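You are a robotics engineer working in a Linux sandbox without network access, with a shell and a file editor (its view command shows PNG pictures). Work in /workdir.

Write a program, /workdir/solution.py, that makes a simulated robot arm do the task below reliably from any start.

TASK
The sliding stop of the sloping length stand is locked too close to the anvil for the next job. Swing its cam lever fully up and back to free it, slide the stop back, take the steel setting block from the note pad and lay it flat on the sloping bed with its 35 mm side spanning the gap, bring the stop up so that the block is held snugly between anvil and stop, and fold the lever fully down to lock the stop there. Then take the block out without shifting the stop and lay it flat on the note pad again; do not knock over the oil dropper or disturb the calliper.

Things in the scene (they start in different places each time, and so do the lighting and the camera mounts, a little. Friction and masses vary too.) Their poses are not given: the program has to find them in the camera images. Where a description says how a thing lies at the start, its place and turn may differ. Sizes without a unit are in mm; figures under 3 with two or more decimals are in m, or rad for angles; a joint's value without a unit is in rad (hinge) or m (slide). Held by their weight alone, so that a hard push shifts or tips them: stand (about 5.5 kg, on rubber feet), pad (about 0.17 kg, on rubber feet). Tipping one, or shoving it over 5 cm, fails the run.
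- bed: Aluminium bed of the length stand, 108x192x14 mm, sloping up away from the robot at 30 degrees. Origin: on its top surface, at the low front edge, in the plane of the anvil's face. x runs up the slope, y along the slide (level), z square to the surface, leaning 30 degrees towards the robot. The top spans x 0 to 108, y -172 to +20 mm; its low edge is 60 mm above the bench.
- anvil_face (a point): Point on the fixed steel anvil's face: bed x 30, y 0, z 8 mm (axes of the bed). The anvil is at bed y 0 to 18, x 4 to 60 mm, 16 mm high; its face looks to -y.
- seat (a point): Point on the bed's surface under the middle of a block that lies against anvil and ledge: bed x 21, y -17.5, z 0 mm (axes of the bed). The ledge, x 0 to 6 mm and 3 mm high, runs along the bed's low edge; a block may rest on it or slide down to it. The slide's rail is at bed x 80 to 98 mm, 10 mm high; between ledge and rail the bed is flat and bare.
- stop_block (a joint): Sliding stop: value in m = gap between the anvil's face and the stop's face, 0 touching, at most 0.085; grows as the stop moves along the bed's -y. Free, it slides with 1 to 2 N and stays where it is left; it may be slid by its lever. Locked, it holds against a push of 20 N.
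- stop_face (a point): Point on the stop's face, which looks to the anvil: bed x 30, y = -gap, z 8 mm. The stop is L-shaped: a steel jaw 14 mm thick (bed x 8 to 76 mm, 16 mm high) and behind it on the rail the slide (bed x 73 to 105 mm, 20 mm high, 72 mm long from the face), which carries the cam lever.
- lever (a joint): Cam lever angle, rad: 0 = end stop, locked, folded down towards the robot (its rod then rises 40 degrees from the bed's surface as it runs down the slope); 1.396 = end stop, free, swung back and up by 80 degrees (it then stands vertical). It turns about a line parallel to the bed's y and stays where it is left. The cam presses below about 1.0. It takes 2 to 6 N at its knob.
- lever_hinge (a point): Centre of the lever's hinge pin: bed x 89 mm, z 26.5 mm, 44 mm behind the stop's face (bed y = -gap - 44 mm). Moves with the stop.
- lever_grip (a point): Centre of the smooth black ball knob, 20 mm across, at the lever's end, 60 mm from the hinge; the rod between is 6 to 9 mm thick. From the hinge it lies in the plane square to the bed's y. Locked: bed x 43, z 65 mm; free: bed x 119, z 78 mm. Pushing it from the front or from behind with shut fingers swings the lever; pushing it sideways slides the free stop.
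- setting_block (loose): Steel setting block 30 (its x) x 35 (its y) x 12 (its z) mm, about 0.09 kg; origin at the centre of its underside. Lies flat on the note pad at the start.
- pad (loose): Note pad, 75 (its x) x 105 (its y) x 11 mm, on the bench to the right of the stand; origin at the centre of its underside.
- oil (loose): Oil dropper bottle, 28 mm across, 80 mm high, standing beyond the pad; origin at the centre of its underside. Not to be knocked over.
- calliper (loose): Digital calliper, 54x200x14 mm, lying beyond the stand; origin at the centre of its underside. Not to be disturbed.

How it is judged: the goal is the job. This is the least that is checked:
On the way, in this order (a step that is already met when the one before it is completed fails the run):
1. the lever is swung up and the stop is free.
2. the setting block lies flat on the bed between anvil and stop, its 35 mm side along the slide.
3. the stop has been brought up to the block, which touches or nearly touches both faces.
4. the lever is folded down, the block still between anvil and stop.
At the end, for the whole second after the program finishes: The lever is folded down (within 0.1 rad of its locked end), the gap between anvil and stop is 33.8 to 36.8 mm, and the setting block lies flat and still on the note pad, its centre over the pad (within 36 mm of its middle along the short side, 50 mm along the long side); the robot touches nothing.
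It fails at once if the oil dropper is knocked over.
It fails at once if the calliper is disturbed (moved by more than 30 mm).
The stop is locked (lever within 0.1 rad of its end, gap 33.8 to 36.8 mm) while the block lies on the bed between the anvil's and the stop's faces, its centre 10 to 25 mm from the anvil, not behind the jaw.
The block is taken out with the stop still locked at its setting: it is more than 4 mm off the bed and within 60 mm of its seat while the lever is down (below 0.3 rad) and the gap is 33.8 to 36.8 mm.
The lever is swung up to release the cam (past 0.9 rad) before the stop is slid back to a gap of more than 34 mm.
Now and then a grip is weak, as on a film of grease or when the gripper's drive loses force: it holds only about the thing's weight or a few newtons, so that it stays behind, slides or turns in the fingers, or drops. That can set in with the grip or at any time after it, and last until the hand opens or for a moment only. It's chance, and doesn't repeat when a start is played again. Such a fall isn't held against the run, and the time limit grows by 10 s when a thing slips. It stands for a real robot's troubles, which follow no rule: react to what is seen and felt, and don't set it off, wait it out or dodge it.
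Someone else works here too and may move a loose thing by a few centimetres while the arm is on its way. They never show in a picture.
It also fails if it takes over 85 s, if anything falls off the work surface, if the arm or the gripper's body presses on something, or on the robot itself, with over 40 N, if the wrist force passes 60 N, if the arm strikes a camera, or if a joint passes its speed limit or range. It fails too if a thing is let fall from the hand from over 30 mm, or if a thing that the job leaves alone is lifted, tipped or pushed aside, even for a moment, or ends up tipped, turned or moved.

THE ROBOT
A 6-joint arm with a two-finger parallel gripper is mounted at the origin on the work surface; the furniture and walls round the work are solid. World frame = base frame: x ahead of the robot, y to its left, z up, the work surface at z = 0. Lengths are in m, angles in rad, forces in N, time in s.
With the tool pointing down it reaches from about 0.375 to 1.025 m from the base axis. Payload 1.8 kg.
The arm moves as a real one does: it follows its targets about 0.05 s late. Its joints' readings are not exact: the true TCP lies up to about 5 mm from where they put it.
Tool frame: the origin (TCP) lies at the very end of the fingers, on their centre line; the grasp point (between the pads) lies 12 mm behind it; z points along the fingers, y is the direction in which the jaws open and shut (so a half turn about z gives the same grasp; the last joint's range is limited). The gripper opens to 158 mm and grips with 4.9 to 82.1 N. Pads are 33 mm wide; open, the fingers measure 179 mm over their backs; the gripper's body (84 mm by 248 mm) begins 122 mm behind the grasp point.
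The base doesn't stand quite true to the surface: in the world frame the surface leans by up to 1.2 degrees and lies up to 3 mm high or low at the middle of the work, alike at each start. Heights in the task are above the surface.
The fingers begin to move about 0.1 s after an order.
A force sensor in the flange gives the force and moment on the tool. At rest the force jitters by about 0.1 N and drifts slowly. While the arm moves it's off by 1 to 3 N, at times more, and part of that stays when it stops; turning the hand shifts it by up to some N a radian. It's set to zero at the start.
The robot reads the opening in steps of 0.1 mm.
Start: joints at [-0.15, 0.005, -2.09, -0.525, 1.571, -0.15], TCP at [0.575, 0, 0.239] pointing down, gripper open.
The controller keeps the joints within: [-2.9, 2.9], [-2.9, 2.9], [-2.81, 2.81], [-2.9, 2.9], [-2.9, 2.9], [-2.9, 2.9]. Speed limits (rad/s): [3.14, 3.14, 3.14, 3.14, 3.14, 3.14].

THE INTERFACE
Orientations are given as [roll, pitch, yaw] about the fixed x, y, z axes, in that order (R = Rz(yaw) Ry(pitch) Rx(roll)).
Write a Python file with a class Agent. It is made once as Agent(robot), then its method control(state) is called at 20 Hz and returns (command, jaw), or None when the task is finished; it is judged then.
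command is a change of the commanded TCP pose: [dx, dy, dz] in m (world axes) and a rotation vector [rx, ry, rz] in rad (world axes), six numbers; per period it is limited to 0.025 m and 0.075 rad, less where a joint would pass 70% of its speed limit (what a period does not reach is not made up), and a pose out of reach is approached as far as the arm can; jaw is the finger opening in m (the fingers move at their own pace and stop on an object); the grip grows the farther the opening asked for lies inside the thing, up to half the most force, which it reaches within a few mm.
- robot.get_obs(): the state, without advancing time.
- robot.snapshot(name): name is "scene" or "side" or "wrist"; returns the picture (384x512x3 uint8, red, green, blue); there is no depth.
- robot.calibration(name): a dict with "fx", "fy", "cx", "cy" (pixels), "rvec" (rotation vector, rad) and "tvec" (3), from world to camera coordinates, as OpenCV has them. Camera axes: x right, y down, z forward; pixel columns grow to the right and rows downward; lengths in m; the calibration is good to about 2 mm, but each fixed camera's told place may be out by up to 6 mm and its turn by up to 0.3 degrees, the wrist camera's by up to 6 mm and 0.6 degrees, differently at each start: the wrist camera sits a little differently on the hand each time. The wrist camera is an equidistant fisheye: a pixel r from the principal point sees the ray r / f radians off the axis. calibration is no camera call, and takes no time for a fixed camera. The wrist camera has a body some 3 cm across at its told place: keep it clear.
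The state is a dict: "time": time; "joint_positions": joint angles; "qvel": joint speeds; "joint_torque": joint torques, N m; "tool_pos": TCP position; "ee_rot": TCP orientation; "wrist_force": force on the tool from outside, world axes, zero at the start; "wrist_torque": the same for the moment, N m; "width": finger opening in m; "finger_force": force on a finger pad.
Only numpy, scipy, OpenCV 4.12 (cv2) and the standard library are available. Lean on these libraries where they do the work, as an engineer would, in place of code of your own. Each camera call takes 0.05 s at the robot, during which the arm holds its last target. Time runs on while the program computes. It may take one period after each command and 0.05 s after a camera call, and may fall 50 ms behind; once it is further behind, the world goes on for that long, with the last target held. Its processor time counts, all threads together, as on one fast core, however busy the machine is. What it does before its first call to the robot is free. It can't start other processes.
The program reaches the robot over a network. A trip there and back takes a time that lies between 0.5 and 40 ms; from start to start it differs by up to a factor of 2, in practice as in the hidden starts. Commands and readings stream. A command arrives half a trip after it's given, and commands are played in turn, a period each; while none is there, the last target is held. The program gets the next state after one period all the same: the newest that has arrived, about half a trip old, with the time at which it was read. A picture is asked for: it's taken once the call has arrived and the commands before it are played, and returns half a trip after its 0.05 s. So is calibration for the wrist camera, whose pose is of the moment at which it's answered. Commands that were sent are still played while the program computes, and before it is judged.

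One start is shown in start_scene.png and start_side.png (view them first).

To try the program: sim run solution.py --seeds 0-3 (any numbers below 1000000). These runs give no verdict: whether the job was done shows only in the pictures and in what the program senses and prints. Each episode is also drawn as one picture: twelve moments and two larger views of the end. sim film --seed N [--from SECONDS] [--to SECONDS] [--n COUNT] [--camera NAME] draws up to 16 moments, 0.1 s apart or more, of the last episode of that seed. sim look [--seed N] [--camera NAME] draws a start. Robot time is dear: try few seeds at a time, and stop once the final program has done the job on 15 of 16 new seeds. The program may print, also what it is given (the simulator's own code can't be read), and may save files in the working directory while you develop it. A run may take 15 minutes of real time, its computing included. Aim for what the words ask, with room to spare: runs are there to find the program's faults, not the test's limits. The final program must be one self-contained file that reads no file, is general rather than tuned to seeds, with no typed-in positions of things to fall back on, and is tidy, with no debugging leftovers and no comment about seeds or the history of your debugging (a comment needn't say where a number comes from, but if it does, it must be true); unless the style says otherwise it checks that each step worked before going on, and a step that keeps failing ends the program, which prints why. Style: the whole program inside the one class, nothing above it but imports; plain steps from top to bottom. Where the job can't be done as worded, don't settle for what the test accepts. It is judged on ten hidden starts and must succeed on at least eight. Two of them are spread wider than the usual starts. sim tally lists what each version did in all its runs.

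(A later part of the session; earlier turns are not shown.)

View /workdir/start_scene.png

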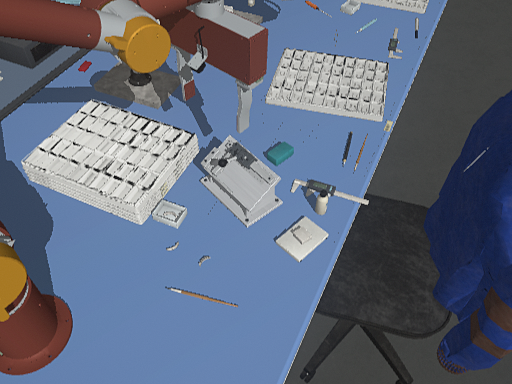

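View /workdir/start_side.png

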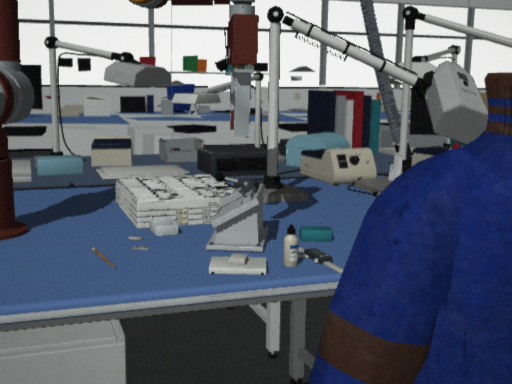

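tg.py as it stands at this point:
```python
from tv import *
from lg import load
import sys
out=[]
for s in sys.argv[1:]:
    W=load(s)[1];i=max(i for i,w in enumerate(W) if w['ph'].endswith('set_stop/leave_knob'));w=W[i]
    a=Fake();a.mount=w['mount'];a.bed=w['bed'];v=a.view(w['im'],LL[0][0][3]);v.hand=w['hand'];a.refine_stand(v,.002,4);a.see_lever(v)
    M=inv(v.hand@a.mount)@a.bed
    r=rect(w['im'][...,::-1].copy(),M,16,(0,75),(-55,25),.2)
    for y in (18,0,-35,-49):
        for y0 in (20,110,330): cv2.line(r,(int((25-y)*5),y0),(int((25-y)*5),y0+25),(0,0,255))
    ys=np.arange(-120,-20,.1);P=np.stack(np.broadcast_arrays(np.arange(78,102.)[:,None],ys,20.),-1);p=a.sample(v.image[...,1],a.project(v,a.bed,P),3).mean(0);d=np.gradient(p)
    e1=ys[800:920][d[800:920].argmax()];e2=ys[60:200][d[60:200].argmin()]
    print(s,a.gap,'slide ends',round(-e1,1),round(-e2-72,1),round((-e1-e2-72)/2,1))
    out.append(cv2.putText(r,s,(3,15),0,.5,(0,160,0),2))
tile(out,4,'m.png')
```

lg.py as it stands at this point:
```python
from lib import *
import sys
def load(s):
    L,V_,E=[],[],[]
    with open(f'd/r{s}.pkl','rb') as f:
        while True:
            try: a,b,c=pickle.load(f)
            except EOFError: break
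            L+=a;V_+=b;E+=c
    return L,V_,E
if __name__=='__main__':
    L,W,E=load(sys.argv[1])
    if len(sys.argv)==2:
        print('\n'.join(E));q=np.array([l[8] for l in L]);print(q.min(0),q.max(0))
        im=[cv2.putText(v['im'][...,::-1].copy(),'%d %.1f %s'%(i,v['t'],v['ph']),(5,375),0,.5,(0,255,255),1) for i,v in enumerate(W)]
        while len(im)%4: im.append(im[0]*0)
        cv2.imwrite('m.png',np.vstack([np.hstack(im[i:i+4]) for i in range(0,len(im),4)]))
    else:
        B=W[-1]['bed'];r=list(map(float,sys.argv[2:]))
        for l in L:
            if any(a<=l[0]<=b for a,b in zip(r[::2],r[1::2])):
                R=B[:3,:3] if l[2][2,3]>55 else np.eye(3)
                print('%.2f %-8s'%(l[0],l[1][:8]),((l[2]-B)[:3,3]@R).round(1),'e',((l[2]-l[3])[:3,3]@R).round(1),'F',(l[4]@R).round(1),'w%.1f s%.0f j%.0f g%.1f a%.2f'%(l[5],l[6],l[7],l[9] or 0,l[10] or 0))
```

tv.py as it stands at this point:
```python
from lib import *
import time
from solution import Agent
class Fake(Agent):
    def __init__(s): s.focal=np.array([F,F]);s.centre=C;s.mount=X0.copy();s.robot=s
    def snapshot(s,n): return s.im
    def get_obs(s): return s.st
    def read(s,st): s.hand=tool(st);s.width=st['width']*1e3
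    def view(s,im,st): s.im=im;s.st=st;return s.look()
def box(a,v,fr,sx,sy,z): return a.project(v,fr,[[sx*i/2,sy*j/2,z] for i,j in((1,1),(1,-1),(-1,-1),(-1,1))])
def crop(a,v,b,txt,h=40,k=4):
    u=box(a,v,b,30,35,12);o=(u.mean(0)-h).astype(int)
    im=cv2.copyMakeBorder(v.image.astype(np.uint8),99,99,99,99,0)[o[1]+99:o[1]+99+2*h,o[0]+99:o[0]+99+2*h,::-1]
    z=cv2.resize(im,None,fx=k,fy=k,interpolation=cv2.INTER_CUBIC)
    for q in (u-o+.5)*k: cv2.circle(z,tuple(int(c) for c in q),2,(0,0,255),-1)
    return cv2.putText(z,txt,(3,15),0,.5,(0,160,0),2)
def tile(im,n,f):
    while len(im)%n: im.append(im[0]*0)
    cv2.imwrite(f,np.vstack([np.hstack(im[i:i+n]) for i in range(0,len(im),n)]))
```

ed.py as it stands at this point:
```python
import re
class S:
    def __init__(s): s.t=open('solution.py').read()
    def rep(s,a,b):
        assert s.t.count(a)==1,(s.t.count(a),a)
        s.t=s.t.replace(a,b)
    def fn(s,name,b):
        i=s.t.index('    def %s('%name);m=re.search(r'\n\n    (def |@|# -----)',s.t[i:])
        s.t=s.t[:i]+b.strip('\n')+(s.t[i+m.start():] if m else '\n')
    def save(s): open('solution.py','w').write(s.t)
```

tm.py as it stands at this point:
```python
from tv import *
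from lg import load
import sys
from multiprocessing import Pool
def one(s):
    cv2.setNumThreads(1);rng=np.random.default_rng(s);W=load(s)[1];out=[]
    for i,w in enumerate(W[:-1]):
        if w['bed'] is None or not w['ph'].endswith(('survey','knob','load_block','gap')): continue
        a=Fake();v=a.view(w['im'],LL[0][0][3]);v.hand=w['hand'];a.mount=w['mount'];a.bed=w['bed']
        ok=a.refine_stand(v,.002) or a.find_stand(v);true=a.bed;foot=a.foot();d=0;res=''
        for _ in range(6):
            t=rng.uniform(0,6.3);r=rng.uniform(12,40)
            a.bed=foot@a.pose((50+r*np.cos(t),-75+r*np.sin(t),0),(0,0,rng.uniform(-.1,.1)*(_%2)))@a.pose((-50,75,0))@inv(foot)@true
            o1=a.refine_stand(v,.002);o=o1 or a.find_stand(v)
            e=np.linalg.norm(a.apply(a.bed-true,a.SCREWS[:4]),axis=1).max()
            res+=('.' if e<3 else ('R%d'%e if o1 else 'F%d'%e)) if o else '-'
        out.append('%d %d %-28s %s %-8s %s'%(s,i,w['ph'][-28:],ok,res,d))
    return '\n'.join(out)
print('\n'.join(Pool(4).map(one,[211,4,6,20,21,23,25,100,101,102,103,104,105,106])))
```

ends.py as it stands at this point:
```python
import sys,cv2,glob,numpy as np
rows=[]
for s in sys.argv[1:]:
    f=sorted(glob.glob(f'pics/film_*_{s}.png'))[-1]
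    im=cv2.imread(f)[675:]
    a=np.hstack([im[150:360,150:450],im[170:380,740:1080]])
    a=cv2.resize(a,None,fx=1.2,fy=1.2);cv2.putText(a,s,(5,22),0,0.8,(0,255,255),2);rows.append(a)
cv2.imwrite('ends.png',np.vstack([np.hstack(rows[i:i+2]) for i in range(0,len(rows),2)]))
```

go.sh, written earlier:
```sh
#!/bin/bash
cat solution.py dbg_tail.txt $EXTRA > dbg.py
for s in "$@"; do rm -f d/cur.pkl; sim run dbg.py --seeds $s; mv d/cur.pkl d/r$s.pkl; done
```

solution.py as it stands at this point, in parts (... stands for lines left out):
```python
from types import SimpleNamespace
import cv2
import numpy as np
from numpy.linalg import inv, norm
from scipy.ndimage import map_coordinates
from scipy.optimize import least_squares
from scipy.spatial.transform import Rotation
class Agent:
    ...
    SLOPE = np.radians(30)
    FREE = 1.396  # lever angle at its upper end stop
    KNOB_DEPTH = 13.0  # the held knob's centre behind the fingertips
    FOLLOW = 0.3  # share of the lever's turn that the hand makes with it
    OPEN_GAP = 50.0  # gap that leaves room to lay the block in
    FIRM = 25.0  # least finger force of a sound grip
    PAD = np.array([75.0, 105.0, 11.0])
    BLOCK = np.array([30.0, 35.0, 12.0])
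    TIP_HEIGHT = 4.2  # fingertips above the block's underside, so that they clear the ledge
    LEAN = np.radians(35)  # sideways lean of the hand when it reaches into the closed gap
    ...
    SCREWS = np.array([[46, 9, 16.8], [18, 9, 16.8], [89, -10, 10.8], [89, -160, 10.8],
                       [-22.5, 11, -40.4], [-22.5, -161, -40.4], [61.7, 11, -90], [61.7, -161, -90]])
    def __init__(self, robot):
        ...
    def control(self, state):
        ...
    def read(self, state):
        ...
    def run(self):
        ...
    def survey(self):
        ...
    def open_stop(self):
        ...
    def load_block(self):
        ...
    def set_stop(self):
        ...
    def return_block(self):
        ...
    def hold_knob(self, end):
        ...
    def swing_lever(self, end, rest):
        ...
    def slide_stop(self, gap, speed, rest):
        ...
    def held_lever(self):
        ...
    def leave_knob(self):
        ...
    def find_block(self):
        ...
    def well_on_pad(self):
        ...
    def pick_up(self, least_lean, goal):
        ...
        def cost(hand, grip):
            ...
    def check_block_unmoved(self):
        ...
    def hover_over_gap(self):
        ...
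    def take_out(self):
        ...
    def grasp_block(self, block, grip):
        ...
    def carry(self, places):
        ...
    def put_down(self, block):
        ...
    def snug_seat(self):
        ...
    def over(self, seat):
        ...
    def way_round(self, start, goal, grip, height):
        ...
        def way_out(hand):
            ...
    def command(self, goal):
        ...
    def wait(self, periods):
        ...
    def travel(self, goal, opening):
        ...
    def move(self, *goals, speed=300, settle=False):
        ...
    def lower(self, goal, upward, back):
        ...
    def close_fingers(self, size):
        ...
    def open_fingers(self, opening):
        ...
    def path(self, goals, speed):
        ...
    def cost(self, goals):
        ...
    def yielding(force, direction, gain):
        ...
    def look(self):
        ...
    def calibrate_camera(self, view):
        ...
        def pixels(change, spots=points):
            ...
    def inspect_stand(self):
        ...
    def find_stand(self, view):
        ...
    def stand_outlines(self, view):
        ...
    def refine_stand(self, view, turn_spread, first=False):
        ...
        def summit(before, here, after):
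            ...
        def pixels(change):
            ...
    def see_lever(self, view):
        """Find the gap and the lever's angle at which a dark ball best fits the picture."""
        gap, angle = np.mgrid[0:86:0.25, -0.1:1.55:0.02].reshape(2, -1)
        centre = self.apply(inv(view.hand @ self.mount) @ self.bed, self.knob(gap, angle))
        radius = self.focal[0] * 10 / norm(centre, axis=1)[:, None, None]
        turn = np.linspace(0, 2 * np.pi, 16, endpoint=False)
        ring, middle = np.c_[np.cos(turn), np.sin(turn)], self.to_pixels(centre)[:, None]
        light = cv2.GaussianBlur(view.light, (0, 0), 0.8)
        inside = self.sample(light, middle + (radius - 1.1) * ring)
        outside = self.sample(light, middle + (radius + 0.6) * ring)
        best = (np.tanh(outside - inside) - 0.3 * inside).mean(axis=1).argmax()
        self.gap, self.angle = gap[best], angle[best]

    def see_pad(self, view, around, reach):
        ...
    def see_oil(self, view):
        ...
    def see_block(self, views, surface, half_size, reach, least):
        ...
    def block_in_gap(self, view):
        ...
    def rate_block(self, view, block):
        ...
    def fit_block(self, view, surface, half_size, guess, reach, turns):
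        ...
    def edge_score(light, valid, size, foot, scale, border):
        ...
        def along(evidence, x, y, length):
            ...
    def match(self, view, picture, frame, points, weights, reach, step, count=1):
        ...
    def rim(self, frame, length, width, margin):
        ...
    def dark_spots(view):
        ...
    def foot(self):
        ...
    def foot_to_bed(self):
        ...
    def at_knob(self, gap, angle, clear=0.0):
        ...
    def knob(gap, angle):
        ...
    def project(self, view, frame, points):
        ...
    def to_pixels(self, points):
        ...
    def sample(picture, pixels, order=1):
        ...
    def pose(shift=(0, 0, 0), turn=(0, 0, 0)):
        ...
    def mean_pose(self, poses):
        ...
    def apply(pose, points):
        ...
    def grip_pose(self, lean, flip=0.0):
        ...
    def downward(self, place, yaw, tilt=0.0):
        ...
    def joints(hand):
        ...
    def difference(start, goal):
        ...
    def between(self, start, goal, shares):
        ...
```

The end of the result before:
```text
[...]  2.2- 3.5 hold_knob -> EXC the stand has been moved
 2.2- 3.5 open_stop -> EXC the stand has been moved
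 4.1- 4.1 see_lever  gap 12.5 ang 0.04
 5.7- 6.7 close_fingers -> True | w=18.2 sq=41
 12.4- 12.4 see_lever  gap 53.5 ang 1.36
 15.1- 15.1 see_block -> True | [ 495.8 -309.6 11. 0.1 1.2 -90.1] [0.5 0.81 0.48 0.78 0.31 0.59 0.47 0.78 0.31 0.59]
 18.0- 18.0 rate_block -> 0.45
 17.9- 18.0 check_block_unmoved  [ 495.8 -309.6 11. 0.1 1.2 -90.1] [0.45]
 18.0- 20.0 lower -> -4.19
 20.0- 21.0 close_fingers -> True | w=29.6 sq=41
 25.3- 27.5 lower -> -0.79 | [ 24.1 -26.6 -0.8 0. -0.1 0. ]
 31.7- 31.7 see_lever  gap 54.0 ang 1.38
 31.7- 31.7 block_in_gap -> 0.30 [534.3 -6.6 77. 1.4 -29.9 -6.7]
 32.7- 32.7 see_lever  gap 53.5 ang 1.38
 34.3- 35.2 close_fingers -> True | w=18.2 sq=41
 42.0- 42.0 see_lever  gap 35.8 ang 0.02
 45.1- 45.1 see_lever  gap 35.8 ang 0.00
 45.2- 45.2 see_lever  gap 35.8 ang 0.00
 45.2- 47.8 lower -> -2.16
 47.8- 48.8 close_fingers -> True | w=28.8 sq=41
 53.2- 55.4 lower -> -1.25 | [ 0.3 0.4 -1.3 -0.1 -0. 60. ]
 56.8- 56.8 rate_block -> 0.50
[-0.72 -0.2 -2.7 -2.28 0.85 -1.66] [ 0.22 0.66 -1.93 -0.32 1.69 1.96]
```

```bash
cd /workdir && python3 - <<'E'
import cv2
im=cv2.imread('v211.png');cv2.imwrite('m2.png',im[:384,:1536])
E
python3 tg.py 211; md5sum solution.py; sim run solution.py --seeds 300-303
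```

View /workdir/m2.png

```text
211 35.25 slide ends 34.9 34.7 34.8
55706eaa8a9fd7670e36ac1075c31917  solution.py
seed 300: ran (58.32 s, 2.05 s of it while the program computed)
  peaks (forces smoothed over 0.04 s; joint_speed as a share of its limit): {'wrist_N': 19.3, 'joint_speed': 0.58}; upsets: ['stand was moved 15 mm at 3.2 s']
  printed:
    open_stop: the stand has been moved.
    Done: the stop is locked at the block's length and the block is back on the pad.
seed 301: stopped at 85.00 s: out of time (85.0 s, 2.28 s of it while the program computed)
  peaks (forces smoothed over 0.04 s; joint_speed as a share of its limit): {'wrist_N': 25.94, 'joint_speed': 0.58}; upsets: ['stand was moved 23 mm at 0.6 s']
  printed:
    set_stop: the lever is not fully down.
    set_stop: the lever is not fully down.
    set_stop: the stop was not felt to meet the block at its full length.
    set_stop: the lever is not fully down.
seed 302: ran (58.24 s, 2.05 s of it while the program computed)
  peaks (forces smoothed over 0.04 s; joint_speed as a share of its limit): {'wrist_N': 20.42, 'joint_speed': 0.58}; upsets: ['stand was moved 35 mm at 0.6 s']
  printed:
    Done: the stop is locked at the block's length and the block is back on the pad.
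seed 303: ran (57.45 s, 2.08 s of it while the program computed)
  peaks (forces smoothed over 0.04 s; joint_speed as a share of its limit): {'wrist_N': 18.18, 'joint_speed': 0.57}
  printed:
    Done: the stop is locked at the block's length and the block is back on the pad.
seed 300 drawn, picture: /workdir/pics/film_41_300.png
seed 301 drawn, picture: /workdir/pics/film_41_301.png
seed 302 drawn, picture: /workdir/pics/film_41_302.png
seed 303 drawn, picture: /workdir/pics/film_41_303.png
4 run
```

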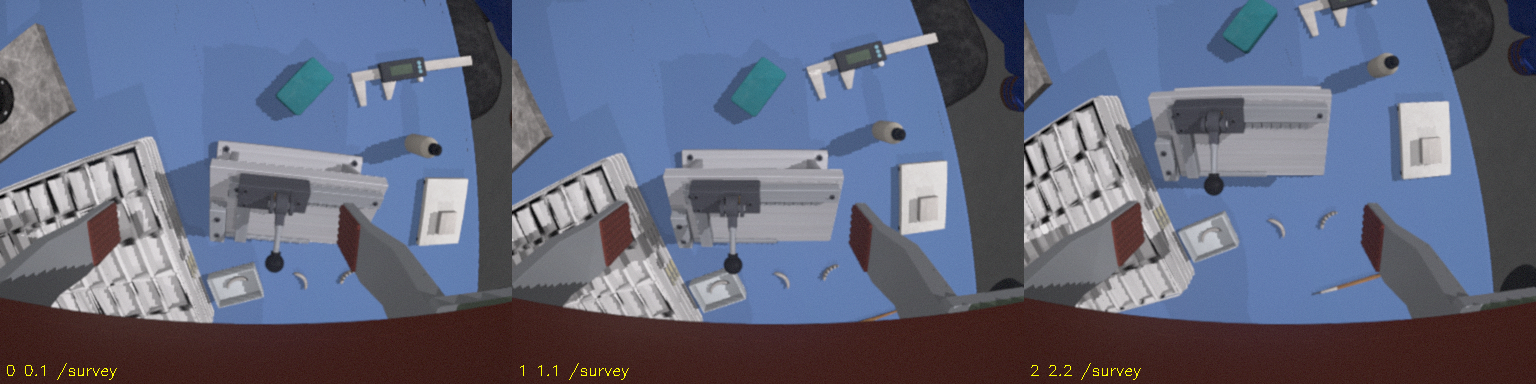

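```bash
cd /workdir && sed -i 's/>8:/>56:/' short.txt && EXTRA=short.txt ./go.sh 301; python3 lg.py 301 | grep -v -E "move -> None|travel|open_fin"
```

View /workdir/m.png

```text
seed 301: ran (57.35 s, 1.99 s of it while the program computed)
  peaks (forces smoothed over 0.04 s; joint_speed as a share of its limit): {'wrist_N': 20.3, 'joint_speed': 0.58}; upsets: ['stand was moved 23 mm at 0.6 s']
  printed:
    set_stop: the lever is not fully down.
seed 301 drawn, picture: /workdir/pics/film_42_301.png
1 run
  1.7-  1.7   refine_stand -> True | [575.   73.5  67.    1.3 -29.8 -20. ]
  2.8-  2.8   refine_stand -> True | [574.1  73.   66.7   1.3 -29.8 -20. ]
  2.8-  2.8   see_lever -> None | gap 8.8 ang -0.10
  2.8-  2.8   see_pad -> True | [ 522.9 -277.3   10.5    0.4    1.1  -78.9]
  0.0-  2.8  survey -> None
  4.0-  4.0    refine_stand -> True | [574.1  73.8  65.9   1.3 -29.8 -20. ]
  4.0-  4.0    see_lever -> None | gap 10.8 ang 0.04
  5.6-  6.5    close_fingers -> True | w=18.2 sq=41
  2.8-  6.5   hold_knob -> [ 1.19  0.33 -0.34]
  6.5-  9.8   swing_lever -> True | gap 10.8 ang 0.00
  9.8- 11.2   slide_stop -> False | gap 10.8 ang 0.00
 12.2- 12.2    refine_stand -> True | [575.1  73.   67.1   1.3 -29.8 -20. ]
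 12.2- 12.2    see_lever -> None | gap 52.8 ang 1.36
 11.2- 12.2   leave_knob -> None
  2.8- 12.2  open_stop -> None
 14.9- 14.9    see_pad -> True | [ 527.4 -279.5   10.5    0.4    1.1  -80. ]
 14.9- 14.9    see_oil -> None | [ 634.4 -321.5   -0.5    0.     0.     0. ]
 14.9- 14.9    see_block -> True | [ 550.  -283.6   10.5   -0.3   -1.1   96.5] [0.58 0.57 0.67 0.58 0.43 0.38 0.67 0.58 0.43 0.38]
 12.2- 14.9   find_block -> None
 17.9- 17.9     rate_block -> 0.72
 17.9- 17.9    check_block_unmoved -> None | [ 550.  -283.6   10.5   -0.3   -1.1   96.5] [0.72]
 17.9- 19.9     lower -> -3.52
 19.9- 20.9     close_fingers -> True | w=29.6 sq=41
 17.9- 20.9    grasp_block -> None
 14.9- 21.6   pick_up -> None
 21.6- 24.9   carry -> None
 25.0- 25.0   refine_stand -> True | [573.8  72.1  65.7   1.4 -29.8 -19.9]
 25.0- 27.3    lower -> -1.12 | [ 24.3 -26.1  -1.1   0.1  -0.1   0. ]
 25.0- 28.6   put_down -> None
 31.4- 31.4    refine_stand -> True | [573.9  73.7  66.5   1.5 -29.8 -20. ]
 31.4- 31.4    see_lever -> None | gap 53.0 ang 1.36
 31.4- 31.4    block_in_gap -> 0.10 [582.7  39.6  77.    1.5 -29.8 -20. ]
 28.6- 31.4   find_block -> None
 12.2- 31.4  load_block -> None
 32.3- 32.3    refine_stand -> True | [574.9  72.6  66.9   1.3 -29.8 -20.1]
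 32.3- 32.3    see_lever -> None | gap 52.5 ang 1.36
 33.9- 34.9    close_fingers -> True | w=18.2 sq=41
 31.4- 34.9   hold_knob -> [-0.16  0.81 -0.33]
 34.9- 35.5   slide_stop -> False | gap 52.5 ang 1.36
 35.5- 36.7   slide_stop -> True | gap 52.5 ang 1.36
 36.7- 40.6   swing_lever -> True | gap 52.5 ang 1.36
 41.7- 41.7    refine_stand -> True | [574.7  73.5  66.9   1.3 -29.7 -19.9]
 41.7- 41.7    see_lever -> None | gap 35.5 ang 0.04
 40.6- 41.7   leave_knob -> None
 44.6- 44.6    refine_stand -> True | [575.5  73.1  64.3   1.4 -29.8 -20. ]
 44.6- 44.6    see_lever -> None | gap 62.0 ang 1.12
 41.7- 44.6   hover_over_gap -> None
 31.4- 44.6  set_stop -> EXC the lever is not fully down
 47.2- 47.2    refine_stand -> True | [575.6  72.7  67.4   1.4 -29.8 -20.1]
 47.2- 47.2    see_lever -> None | gap 34.2 ang -0.04
 49.4- 50.4    close_fingers -> True | w=18.2 sq=41
 44.6- 50.4   hold_knob -> [ 1.87  1.29 -0.43]
 50.4- 53.6   swing_lever -> True | gap 34.2 ang 0.00
 53.6- 54.9   slide_stop -> True | gap 34.2 ang 0.00
[-0.66 -0.07 -2.62 -2.08  0.81 -1.33] [ 0.3   0.62 -1.88 -0.32  1.62  2.38]
```

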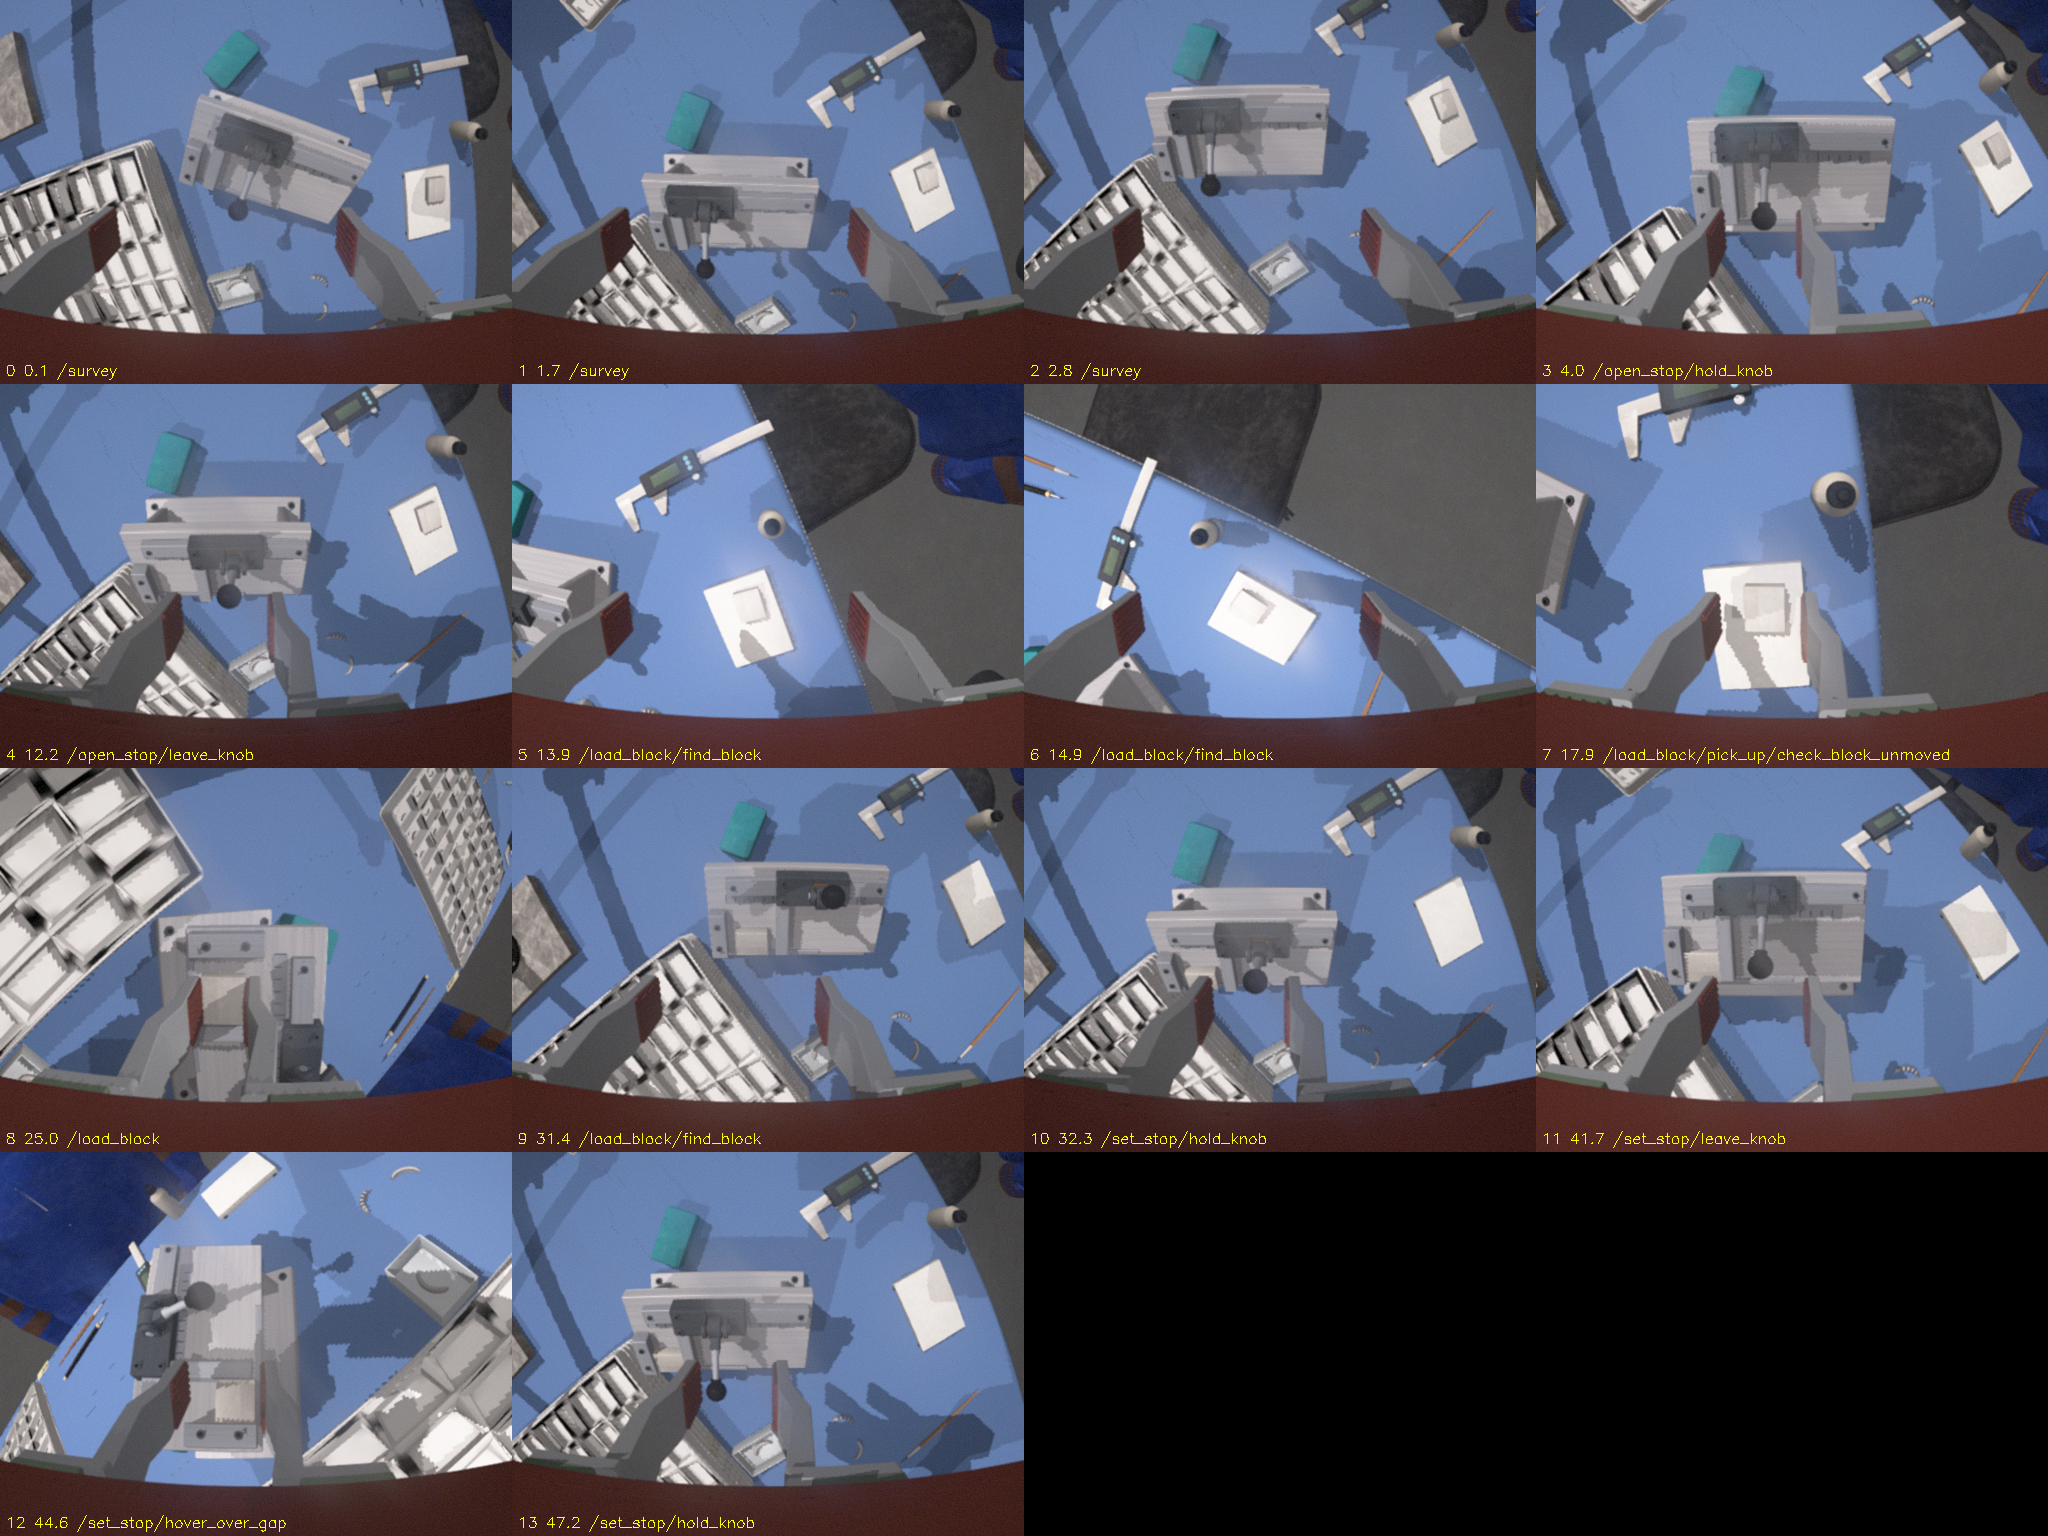

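```bash
cd /workdir && cat > tl.py <<'E'
from tv import *
from lg import load
from multiprocessing import Pool
from numpy.linalg import norm
gap, angle = np.mgrid[0:86:0.25, -0.1:1.55:0.02].reshape(2, -1)
turn = np.linspace(0, 2 * np.pi, 16, endpoint=False);ring=np.c_[np.cos(turn), np.sin(turn)]
S=dict(old=lambda i,o:(np.tanh(o-i)-.3*i).mean(1),
 a=lambda i,o:np.tanh(o-i).mean(1),
 b=lambda i,o:(np.tanh(o-i)+.5*np.tanh(10*(o-i))-.3*i).mean(1),
 c=lambda i,o:(np.tanh(o-i)+np.tanh(10*(o-i))-.3*i).mean(1),
 d=lambda i,o:(np.tanh(o-i)+np.tanh(10*(o-i))-.3*i).mean(1)-i.std(1),
 e=lambda i,o:(np.tanh(o-i)+np.tanh(10*(o-i))-.3*i).mean(1)-2*i.std(1),
 f=lambda i,o:(np.tanh(o-i)+2*np.tanh(10*(o-i))-.3*i).mean(1)-2*i.std(1))
def one(s):
    cv2.setNumThreads(1);W=load(s)[1];out=[]
    for k,w in enumerate(W[:-1]):
        if w['bed'] is None or not w['ph'].endswith(('survey','knob','gap')): continue
        a=Fake();a.mount=w['mount'];a.bed=W[k+1]['bed']
        centre=a.apply(inv(w['hand']@a.mount)@a.bed,a.knob(gap,angle));radius=F*10/norm(centre,axis=1)[:,None,None];mid=a.to_pixels(centre)[:,None]
        ref=None
        for flare in (0,1):
            im=w['im'].astype(np.float32)
            if flare:
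                if s in(301,106): continue
                yy,xx=np.mgrid[:384,:512];im=255*((im/255)**2.2+.15*np.exp(-((xx-mid[ref,0,0])**2+(yy-mid[ref,0,1])**2)/2/70**2)[...,None])**(1/2.2);im=np.clip(im+np.random.randn(*im.shape)*2,0,255)
            v=a.view(im,LL[0][0][3]);L=cv2.GaussianBlur(v.light,(0,0),.8)
            i=a.sample(L,mid+(radius-1.1)*ring);o=a.sample(L,mid+(radius+.6)*ring)
            if ref is None: ref=S['e'](i,o).argmax()
            near=norm(mid[:,0]-mid[ref,0],axis=1)<10;r=[]
            for f in S.values():
                sc=f(i,o);b=np.where(near,sc,-9).argmax();r.append(((sc[b]-sc[~near].max())/(sc[b]-np.median(sc)),gap[b],angle[b]))
            out.append((s,k,flare,w['ph'],np.array(r)))
    return out
R=sum(Pool(4).map(one,[301,211,4,6,20,21,23,25,100,101,102,103,104,105,106]),[])
A=np.array([r[4] for r in R]);fl=np.array([r[2] for r in R])>0
print(list(S));print('min margin',A[~fl,:,0].min(0),A[fl,:,0].min(0),'5%',np.percentile(A[:,:,0],5,axis=0),'wrong',(A[:,:,0]<0).sum(0))
for j in(1,2):
    d=(A[:,:,j]-A[:,:1,j])[~fl];print('diff to old',d.mean(0),abs(d).max(0))
for r in sorted(R,key=lambda r:r[4][5,0])[:6]+[r for r in R if r[0]==301]: print(r[:4],r[4][:,0],r[4][0,1:],r[4][5,1:])
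for n in('open_stop/leave_knob','set_stop/leave_knob','hover_over_gap'):
    X=np.array([r[4][[0,5],1:] for r in R if r[3].endswith(n) and not(r[0]==25 and r[1]==10)]);print(n,X.min(0).ravel(),X.max(0).ravel())
E
python3 tl.py
```

```text
['old', 'a', 'b', 'c', 'd', 'e', 'f']
min margin [-0.3   0.22  0.25  0.35  0.37  0.29  0.35] [-0.08 -0.03  0.21  0.24  0.3   0.31  0.32] 5% [0.07 0.29 0.29 0.32 0.36 0.33 0.37] wrong [4 1 0 0 0 0 0]
diff to old [ 0.    0.15 -0.03  0.    0.03  0.05  0.07] [0.   4.75 0.75 3.5  1.   1.   3.5 ]
diff to old [ 0.    0.01  0.    0.01 -0.   -0.    0.  ] [0.   0.38 0.02 0.32 0.06 0.08 0.32]
(21, 12, 0, '/return_block/take_out/hover_over_gap') [0.59 0.73 0.59 0.52 0.46 0.29 0.42] [35.    0.02] [35.25  0.02]
(301, 12, 0, '/set_stop/hover_over_gap') [-0.3   0.22  0.25  0.37  0.37  0.3   0.44] [35.25  0.  ] [34.25  0.02]
(21, 11, 0, '/set_stop/hover_over_gap') [0.56 0.71 0.59 0.52 0.48 0.3  0.44] [35.    0.02] [35.25  0.02]
(6, 12, 0, '/return_block/take_out/hover_over_gap') [0.53 0.66 0.54 0.44 0.45 0.3  0.4 ] [35.25  0.02] [36.  0.]
(101, 15, 0, '/return_block/take_out/hover_over_gap') [0.51 0.72 0.54 0.48 0.43 0.31 0.41] [35.25  0.04] [35.75  0.02]
(4, 12, 0, '/return_block/take_out/hover_over_gap') [0.39 0.7  0.42 0.36 0.41 0.31 0.39] [36.  0.] [36.  0.]
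(301, 2, 0, '/survey') [0.64 0.75 0.56 0.53 0.65 0.63 0.6 ] [ 8.75 -0.1 ] [ 9.  -0.1]
(301, 3, 0, '/open_stop/hold_knob') [0.59 0.69 0.55 0.54 0.52 0.52 0.52] [10.75  0.04] [10.25  0.02]
(301, 4, 0, '/open_stop/leave_knob') [0.31 0.64 0.34 0.36 0.37 0.37 0.38] [52.75  1.36] [52.25  1.36]
(301, 10, 0, '/set_stop/hold_knob') [0.27 0.5  0.34 0.35 0.37 0.37 0.39] [52.5   1.36] [52.25  1.36]
(301, 11, 0, '/set_stop/leave_knob') [0.56 0.66 0.54 0.51 0.53 0.53 0.53] [35.5   0.04] [35.    0.02]
(301, 12, 0, '/set_stop/hover_over_gap') [-0.3   0.22  0.25  0.37  0.37  0.3   0.44] [35.25  0.  ] [34.25  0.02]
open_stop/leave_knob [52.75  1.34 52.25  1.34] [54.75  1.38 54.75  1.38]
set_stop/leave_knob [35.  0. 35.  0.] [36.    0.06 36.    0.04]
hover_over_gap [34.5   0.   34.25  0.  ] [36.25  0.04 36.25  0.02]
```

```bash
cd /workdir && python3 - <<'E'
from ed import S
s=S()
s.rep('''at which a dark ball best fits the picture."""''','''at which a dark ball best fits the picture.

        Glare can turn the ball grey, so an edge all round it counts even if it is faint.
        """''')
s.rep('''        outside = self.sample(light, middle + (radius + 0.6) * ring)
        best = (np.tanh(outside - inside) - 0.3 * inside).mean(axis=1).argmax()''','''        edge = self.sample(light, middle + (radius + 0.6) * ring) - inside
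        best = ((np.tanh(edge) + 0.7 * np.tanh(10 * edge) - 0.3 * inside).mean(axis=1) - inside.std(axis=1) / 2).argmax()''')
s.rep('''        best = ((np.tanh(edge) + 0.7 * np.tanh(10 * edge) - 0.3 * inside).mean(axis=1) - inside.std(axis=1) / 2).argmax()
        self.gap, self.angle = gap[best], angle[best]''','''        score = (np.tanh(edge) + 0.7 * np.tanh(10 * edge) - 0.3 * inside).mean(axis=1) - inside.std(axis=1) / 2
        self.gap, self.angle = gap[score.argmax()], angle[score.argmax()]''')
s.save()
E
sed -i 's/^ f=lambda.*/ f=lambda i,o:(np.tanh(o-i)+.7*np.tanh(10*(o-i))-.3*i).mean(1)-.5*i.std(1))/' tl.py; python3 tl.py | head -4; sed -i 's/\[211,4,6.*106\]/[301,211,106]/' tm.py; python3 tm.py;awk 'length>120' solution.py; md5sum solution.py; sim run solution.py --seeds 301
```

```text
['old', 'a', 'b', 'c', 'd', 'e', 'f']
min margin [-0.3   0.22  0.25  0.35  0.37  0.29  0.33] [-0.11 -0.01  0.21  0.25  0.3   0.3   0.26] 5% [0.07 0.28 0.3  0.33 0.37 0.33 0.34] wrong [4 1 0 0 0 0 0]
diff to old [ 0.    0.15 -0.03  0.    0.03  0.05  0.02] [0.   4.75 0.75 3.5  1.   1.   1.  ]
diff to old [ 0.    0.01  0.    0.01 -0.   -0.   -0.  ] [0.   0.38 0.02 0.32 0.06 0.08 0.06]
301 2 /survey                      True ......   0
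301 3 /open_stop/hold_knob         True ......   0
301 4 /open_stop/leave_knob        True ......   0
301 8 /load_block                  True ......   0
301 10 /set_stop/hold_knob          True ......   0
301 11 /set_stop/leave_knob         True ......   0
301 12 /set_stop/hover_over_gap     True ......   0
211 2 /survey                      True ......   0
211 3 /open_stop/hold_knob         True ......   0
211 4 /open_stop/hold_knob         True ......   0
211 5 /open_stop/leave_knob        True ......   0
211 9 /load_block                  True ......   0
211 11 /set_stop/hold_knob          True ......   0
211 12 /set_stop/leave_knob         True ......   0
211 13 /set_stop/hover_over_gap     True ......   0
211 14 lock/take_out/hover_over_gap True ......   0
106 1 /survey                      True ......   0
106 2 /open_stop/hold_knob         True ......   0
106 3 /open_stop/leave_knob        True ......   0
106 10 /load_block/load_block       True ......   0
106 12 oad_block/set_stop/hold_knob True ......   0
106 13 ad_block/set_stop/leave_knob True ......   0
106 14 lock/set_stop/hover_over_gap True ......   0
106 15 lock/take_out/hover_over_gap True ......   0
86ff82af3f4da223c29d2b4e374adeb4  solution.py
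seed 301: ran (61.81 s, 2.78 s of it while the program computed)
  peaks (forces smoothed over 0.04 s; joint_speed as a share of its limit): {'wrist_N': 20.3, 'joint_speed': 0.57}; upsets: ['stand was moved 23 mm at 0.6 s']
  printed:
    Done: the stop is locked at the block's length and the block is back on the pad.
seed 301 drawn, picture: /workdir/pics/film_43_301.png
1 run
```

```bash
cd /workdir && sim run solution.py --seeds 400-403 | grep -v drawn
```

```text
seed 400: ran (61.33 s, 3.38 s of it while the program computed)
  peaks (forces smoothed over 0.04 s; joint_speed as a share of its limit): {'wrist_N': 18.27, 'joint_speed': 0.58}
  printed:
    Done: the stop is locked at the block's length and the block is back on the pad.
seed 401: ran (57.93 s, 2.03 s of it while the program computed)
  peaks (forces smoothed over 0.04 s; joint_speed as a share of its limit): {'wrist_N': 19.84, 'joint_speed': 0.58}; upsets: ['stand was moved 19 mm at 2.9 s']
  printed:
    open_stop: the stand has been moved.
    Done: the stop is locked at the block's length and the block is back on the pad.
seed 402: ran (57.97 s, 2.4 s of it while the program computed)
  peaks (forces smoothed over 0.04 s; joint_speed as a share of its limit): {'wrist_N': 19.39, 'joint_speed': 0.58}; upsets: ['stand was moved 20 mm at 0.6 s']
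  printed:
    Done: the stop is locked at the block's length and the block is back on the pad.
seed 403: ran (58.32 s, 2.02 s of it while the program computed)
  peaks (forces smoothed over 0.04 s; joint_speed as a share of its limit): {'wrist_N': 20.2, 'joint_speed': 0.58}; upsets: ['stand was moved 28 mm at 0.7 s']
  printed:
    Done: the stop is locked at the block's length and the block is back on the pad.
4 run
```

```bash
cd /workdir && sim run solution.py --seeds 404-407 | grep -v drawn; python3 ends.py $(seq 400 407)
```

View /workdir/ends.png

```text
seed 404: ran (56.91 s, 2.08 s of it while the program computed)
  peaks (forces smoothed over 0.04 s; joint_speed as a share of its limit): {'wrist_N': 19.6, 'joint_speed': 0.57}; upsets: ['stand was moved 27 mm at 2.7 s']
  printed:
    open_stop: the stand has been moved.
    Done: the stop is locked at the block's length and the block is back on the pad.
seed 405: ran (57.88 s, 1.87 s of it while the program computed)
  peaks (forces smoothed over 0.04 s; joint_speed as a share of its limit): {'wrist_N': 19.55, 'joint_speed': 0.57}
  printed:
    Done: the stop is locked at the block's length and the block is back on the pad.
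seed 406: ran (57.1 s, 2.33 s of it while the program computed)
  peaks (forces smoothed over 0.04 s; joint_speed as a share of its limit): {'wrist_N': 19.33, 'joint_speed': 0.57}
  printed:
    Done: the stop is locked at the block's length and the block is back on the pad.
seed 407: ran (60.24 s, 2.11 s of it while the program computed)
  peaks (forces smoothed over 0.04 s; joint_speed as a share of its limit): {'wrist_N': 19.89, 'joint_speed': 0.58}
  printed:
    Done: the stop is locked at the block's length and the block is back on the pad.
4 run
```

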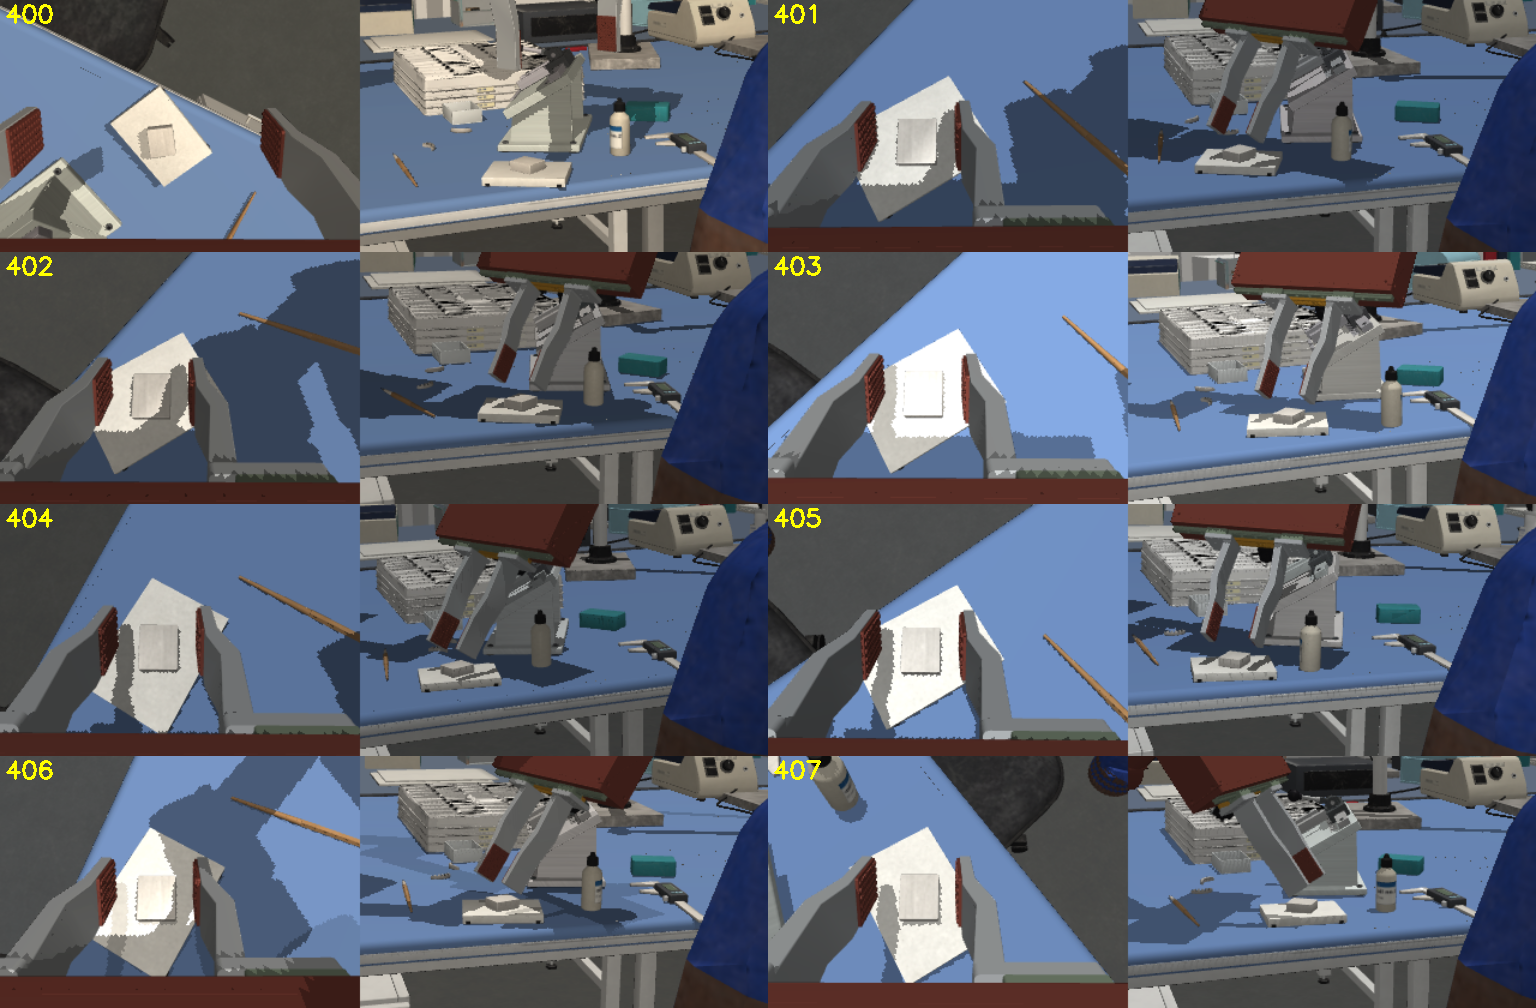

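```bash
cd /workdir && sim run solution.py --seeds 408-411 | grep -v drawn
```

```text
seed 408: ran (61.41 s, 2.98 s of it while the program computed)
  peaks (forces smoothed over 0.04 s; joint_speed as a share of its limit): {'wrist_N': 18.9, 'joint_speed': 0.57}; upsets: ['stand was moved 26 mm at 0.6 s']
  printed:
    Done: the stop is locked at the block's length and the block is back on the pad.
seed 409: ran (56.47 s, 1.88 s of it while the program computed)
  peaks (forces smoothed over 0.04 s; joint_speed as a share of its limit): {'wrist_N': 18.96, 'joint_speed': 0.58}
  printed:
    Done: the stop is locked at the block's length and the block is back on the pad.
seed 410: ran (56.57 s, 1.91 s of it while the program computed)
  peaks (forces smoothed over 0.04 s; joint_speed as a share of its limit): {'wrist_N': 18.32, 'joint_speed': 0.57}
  printed:
    Done: the stop is locked at the block's length and the block is back on the pad.
seed 411: ran (59.1 s, 2.11 s of it while the program computed)
  peaks (forces smoothed over 0.04 s; joint_speed as a share of its limit): {'wrist_N': 21.24, 'joint_speed': 0.58}; upsets: ['stand was moved 29 mm at 3.4 s']
  printed:
    open_stop: the stand has been moved.
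    Done: the stop is locked at the block's length and the block is back on the pad.
4 run
```

```bash
cd /workdir && md5sum solution.py; ls pics | grep -E "_41[2-5]"; sim run solution.py --seeds 412-415 | grep -v drawn; python3 ends.py $(seq 408 415)
```

View /workdir/ends.png

```text
86ff82af3f4da223c29d2b4e374adeb4  solution.py
seed 412: ran (57.58 s, 2.02 s of it while the program computed)
  peaks (forces smoothed over 0.04 s; joint_speed as a share of its limit): {'wrist_N': 19.39, 'joint_speed': 0.57}
  printed:
    Done: the stop is locked at the block's length and the block is back on the pad.
seed 413: ran (60.06 s, 2.17 s of it while the program computed)
  peaks (forces smoothed over 0.04 s; joint_speed as a share of its limit): {'wrist_N': 20.27, 'joint_speed': 0.57}; upsets: ['stand was moved 29 mm at 3.3 s']
  printed:
    open_stop: the stand has been moved.
    Done: the stop is locked at the block's length and the block is back on the pad.
seed 414: ran (56.51 s, 2.17 s of it while the program computed)
  peaks (forces smoothed over 0.04 s; joint_speed as a share of its limit): {'wrist_N': 20.54, 'joint_speed': 0.58}
  printed:
    Done: the stop is locked at the block's length and the block is back on the pad.
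seed 415: ran (57.61 s, 2.09 s of it while the program computed)
  peaks (forces smoothed over 0.04 s; joint_speed as a share of its limit): {'wrist_N': 19.45, 'joint_speed': 0.58}
  printed:
    Done: the stop is locked at the block's length and the block is back on the pad.
4 run
```

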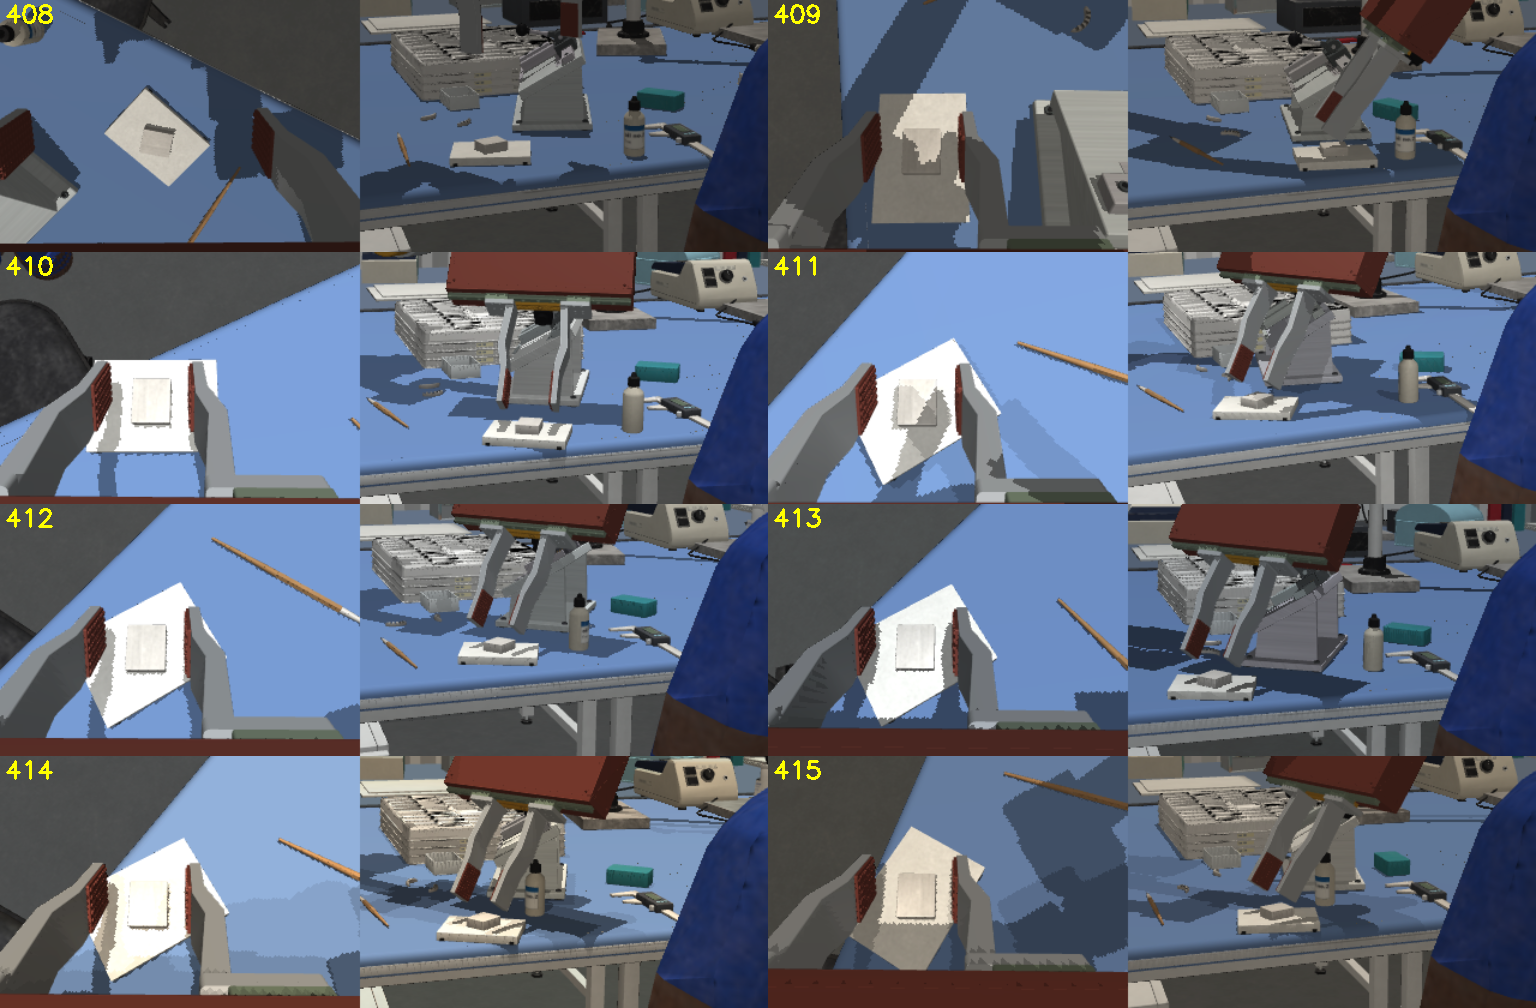

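```bash
cd /workdir && sim tally; grep -n -i -E "seed|debug|dbg|open\(|pickle" solution.py; md5sum solution.py
```

```text
versions 1-7: 8 runs
version 8, dbg.py: 3 runs, on seeds 6,20-21; peak wrist force 20 N, highest fall 0 mm, largest shift of a thing to be left alone 0 mm
version 9, dbg.py: 3 runs, on seeds 4,20,23; peak wrist force 22 N, highest fall 0 mm, largest shift of a thing to be left alone 0 mm
version 10, dbg.py: 6 runs, on seeds 100-105; peak wrist force 70 N, highest fall 3 mm, largest shift of a thing to be left alone 0 mm
version 11, dbg.py: 1 runs, on seeds 102; peak wrist force 20 N, highest fall 0 mm, largest shift of a thing to be left alone 0 mm
version 12, dbg.py: 1 runs, on seeds 100; peak wrist force 18 N, highest fall 60 mm, largest shift of a thing to be left alone 0 mm
version 13, dbg.py: 1 runs, on seeds 106; peak wrist force 20 N, highest fall 144 mm, largest shift of a thing to be left alone 1 mm
version 14, solution.py: 12 runs, on seeds 200-211; peak wrist force 21 N, highest fall 0 mm, largest shift of a thing to be left alone 0 mm
version 15, dbg.py: 1 runs, on seeds 211; peak wrist force 3 N, highest fall 0 mm, largest shift of a thing to be left alone 0 mm
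version 16, dbg.py: 1 runs, on seeds 211; peak wrist force 18 N, highest fall 0 mm, largest shift of a thing to be left alone 0 mm
version 17, solution.py: 4 runs, on seeds 300-303; peak wrist force 26 N, highest fall 0 mm, largest shift of a thing to be left alone 0 mm
version 18, dbg.py: 1 runs, on seeds 301; peak wrist force 20 N, highest fall 0 mm, largest shift of a thing to be left alone 0 mm
version 19, solution.py as it stands: 17 runs, on seeds 301,400-415; peak wrist force 21 N, highest fall 0 mm, largest shift of a thing to be left alone 0 mm
86ff82af3f4da223c29d2b4e374adeb4  solution.py
```

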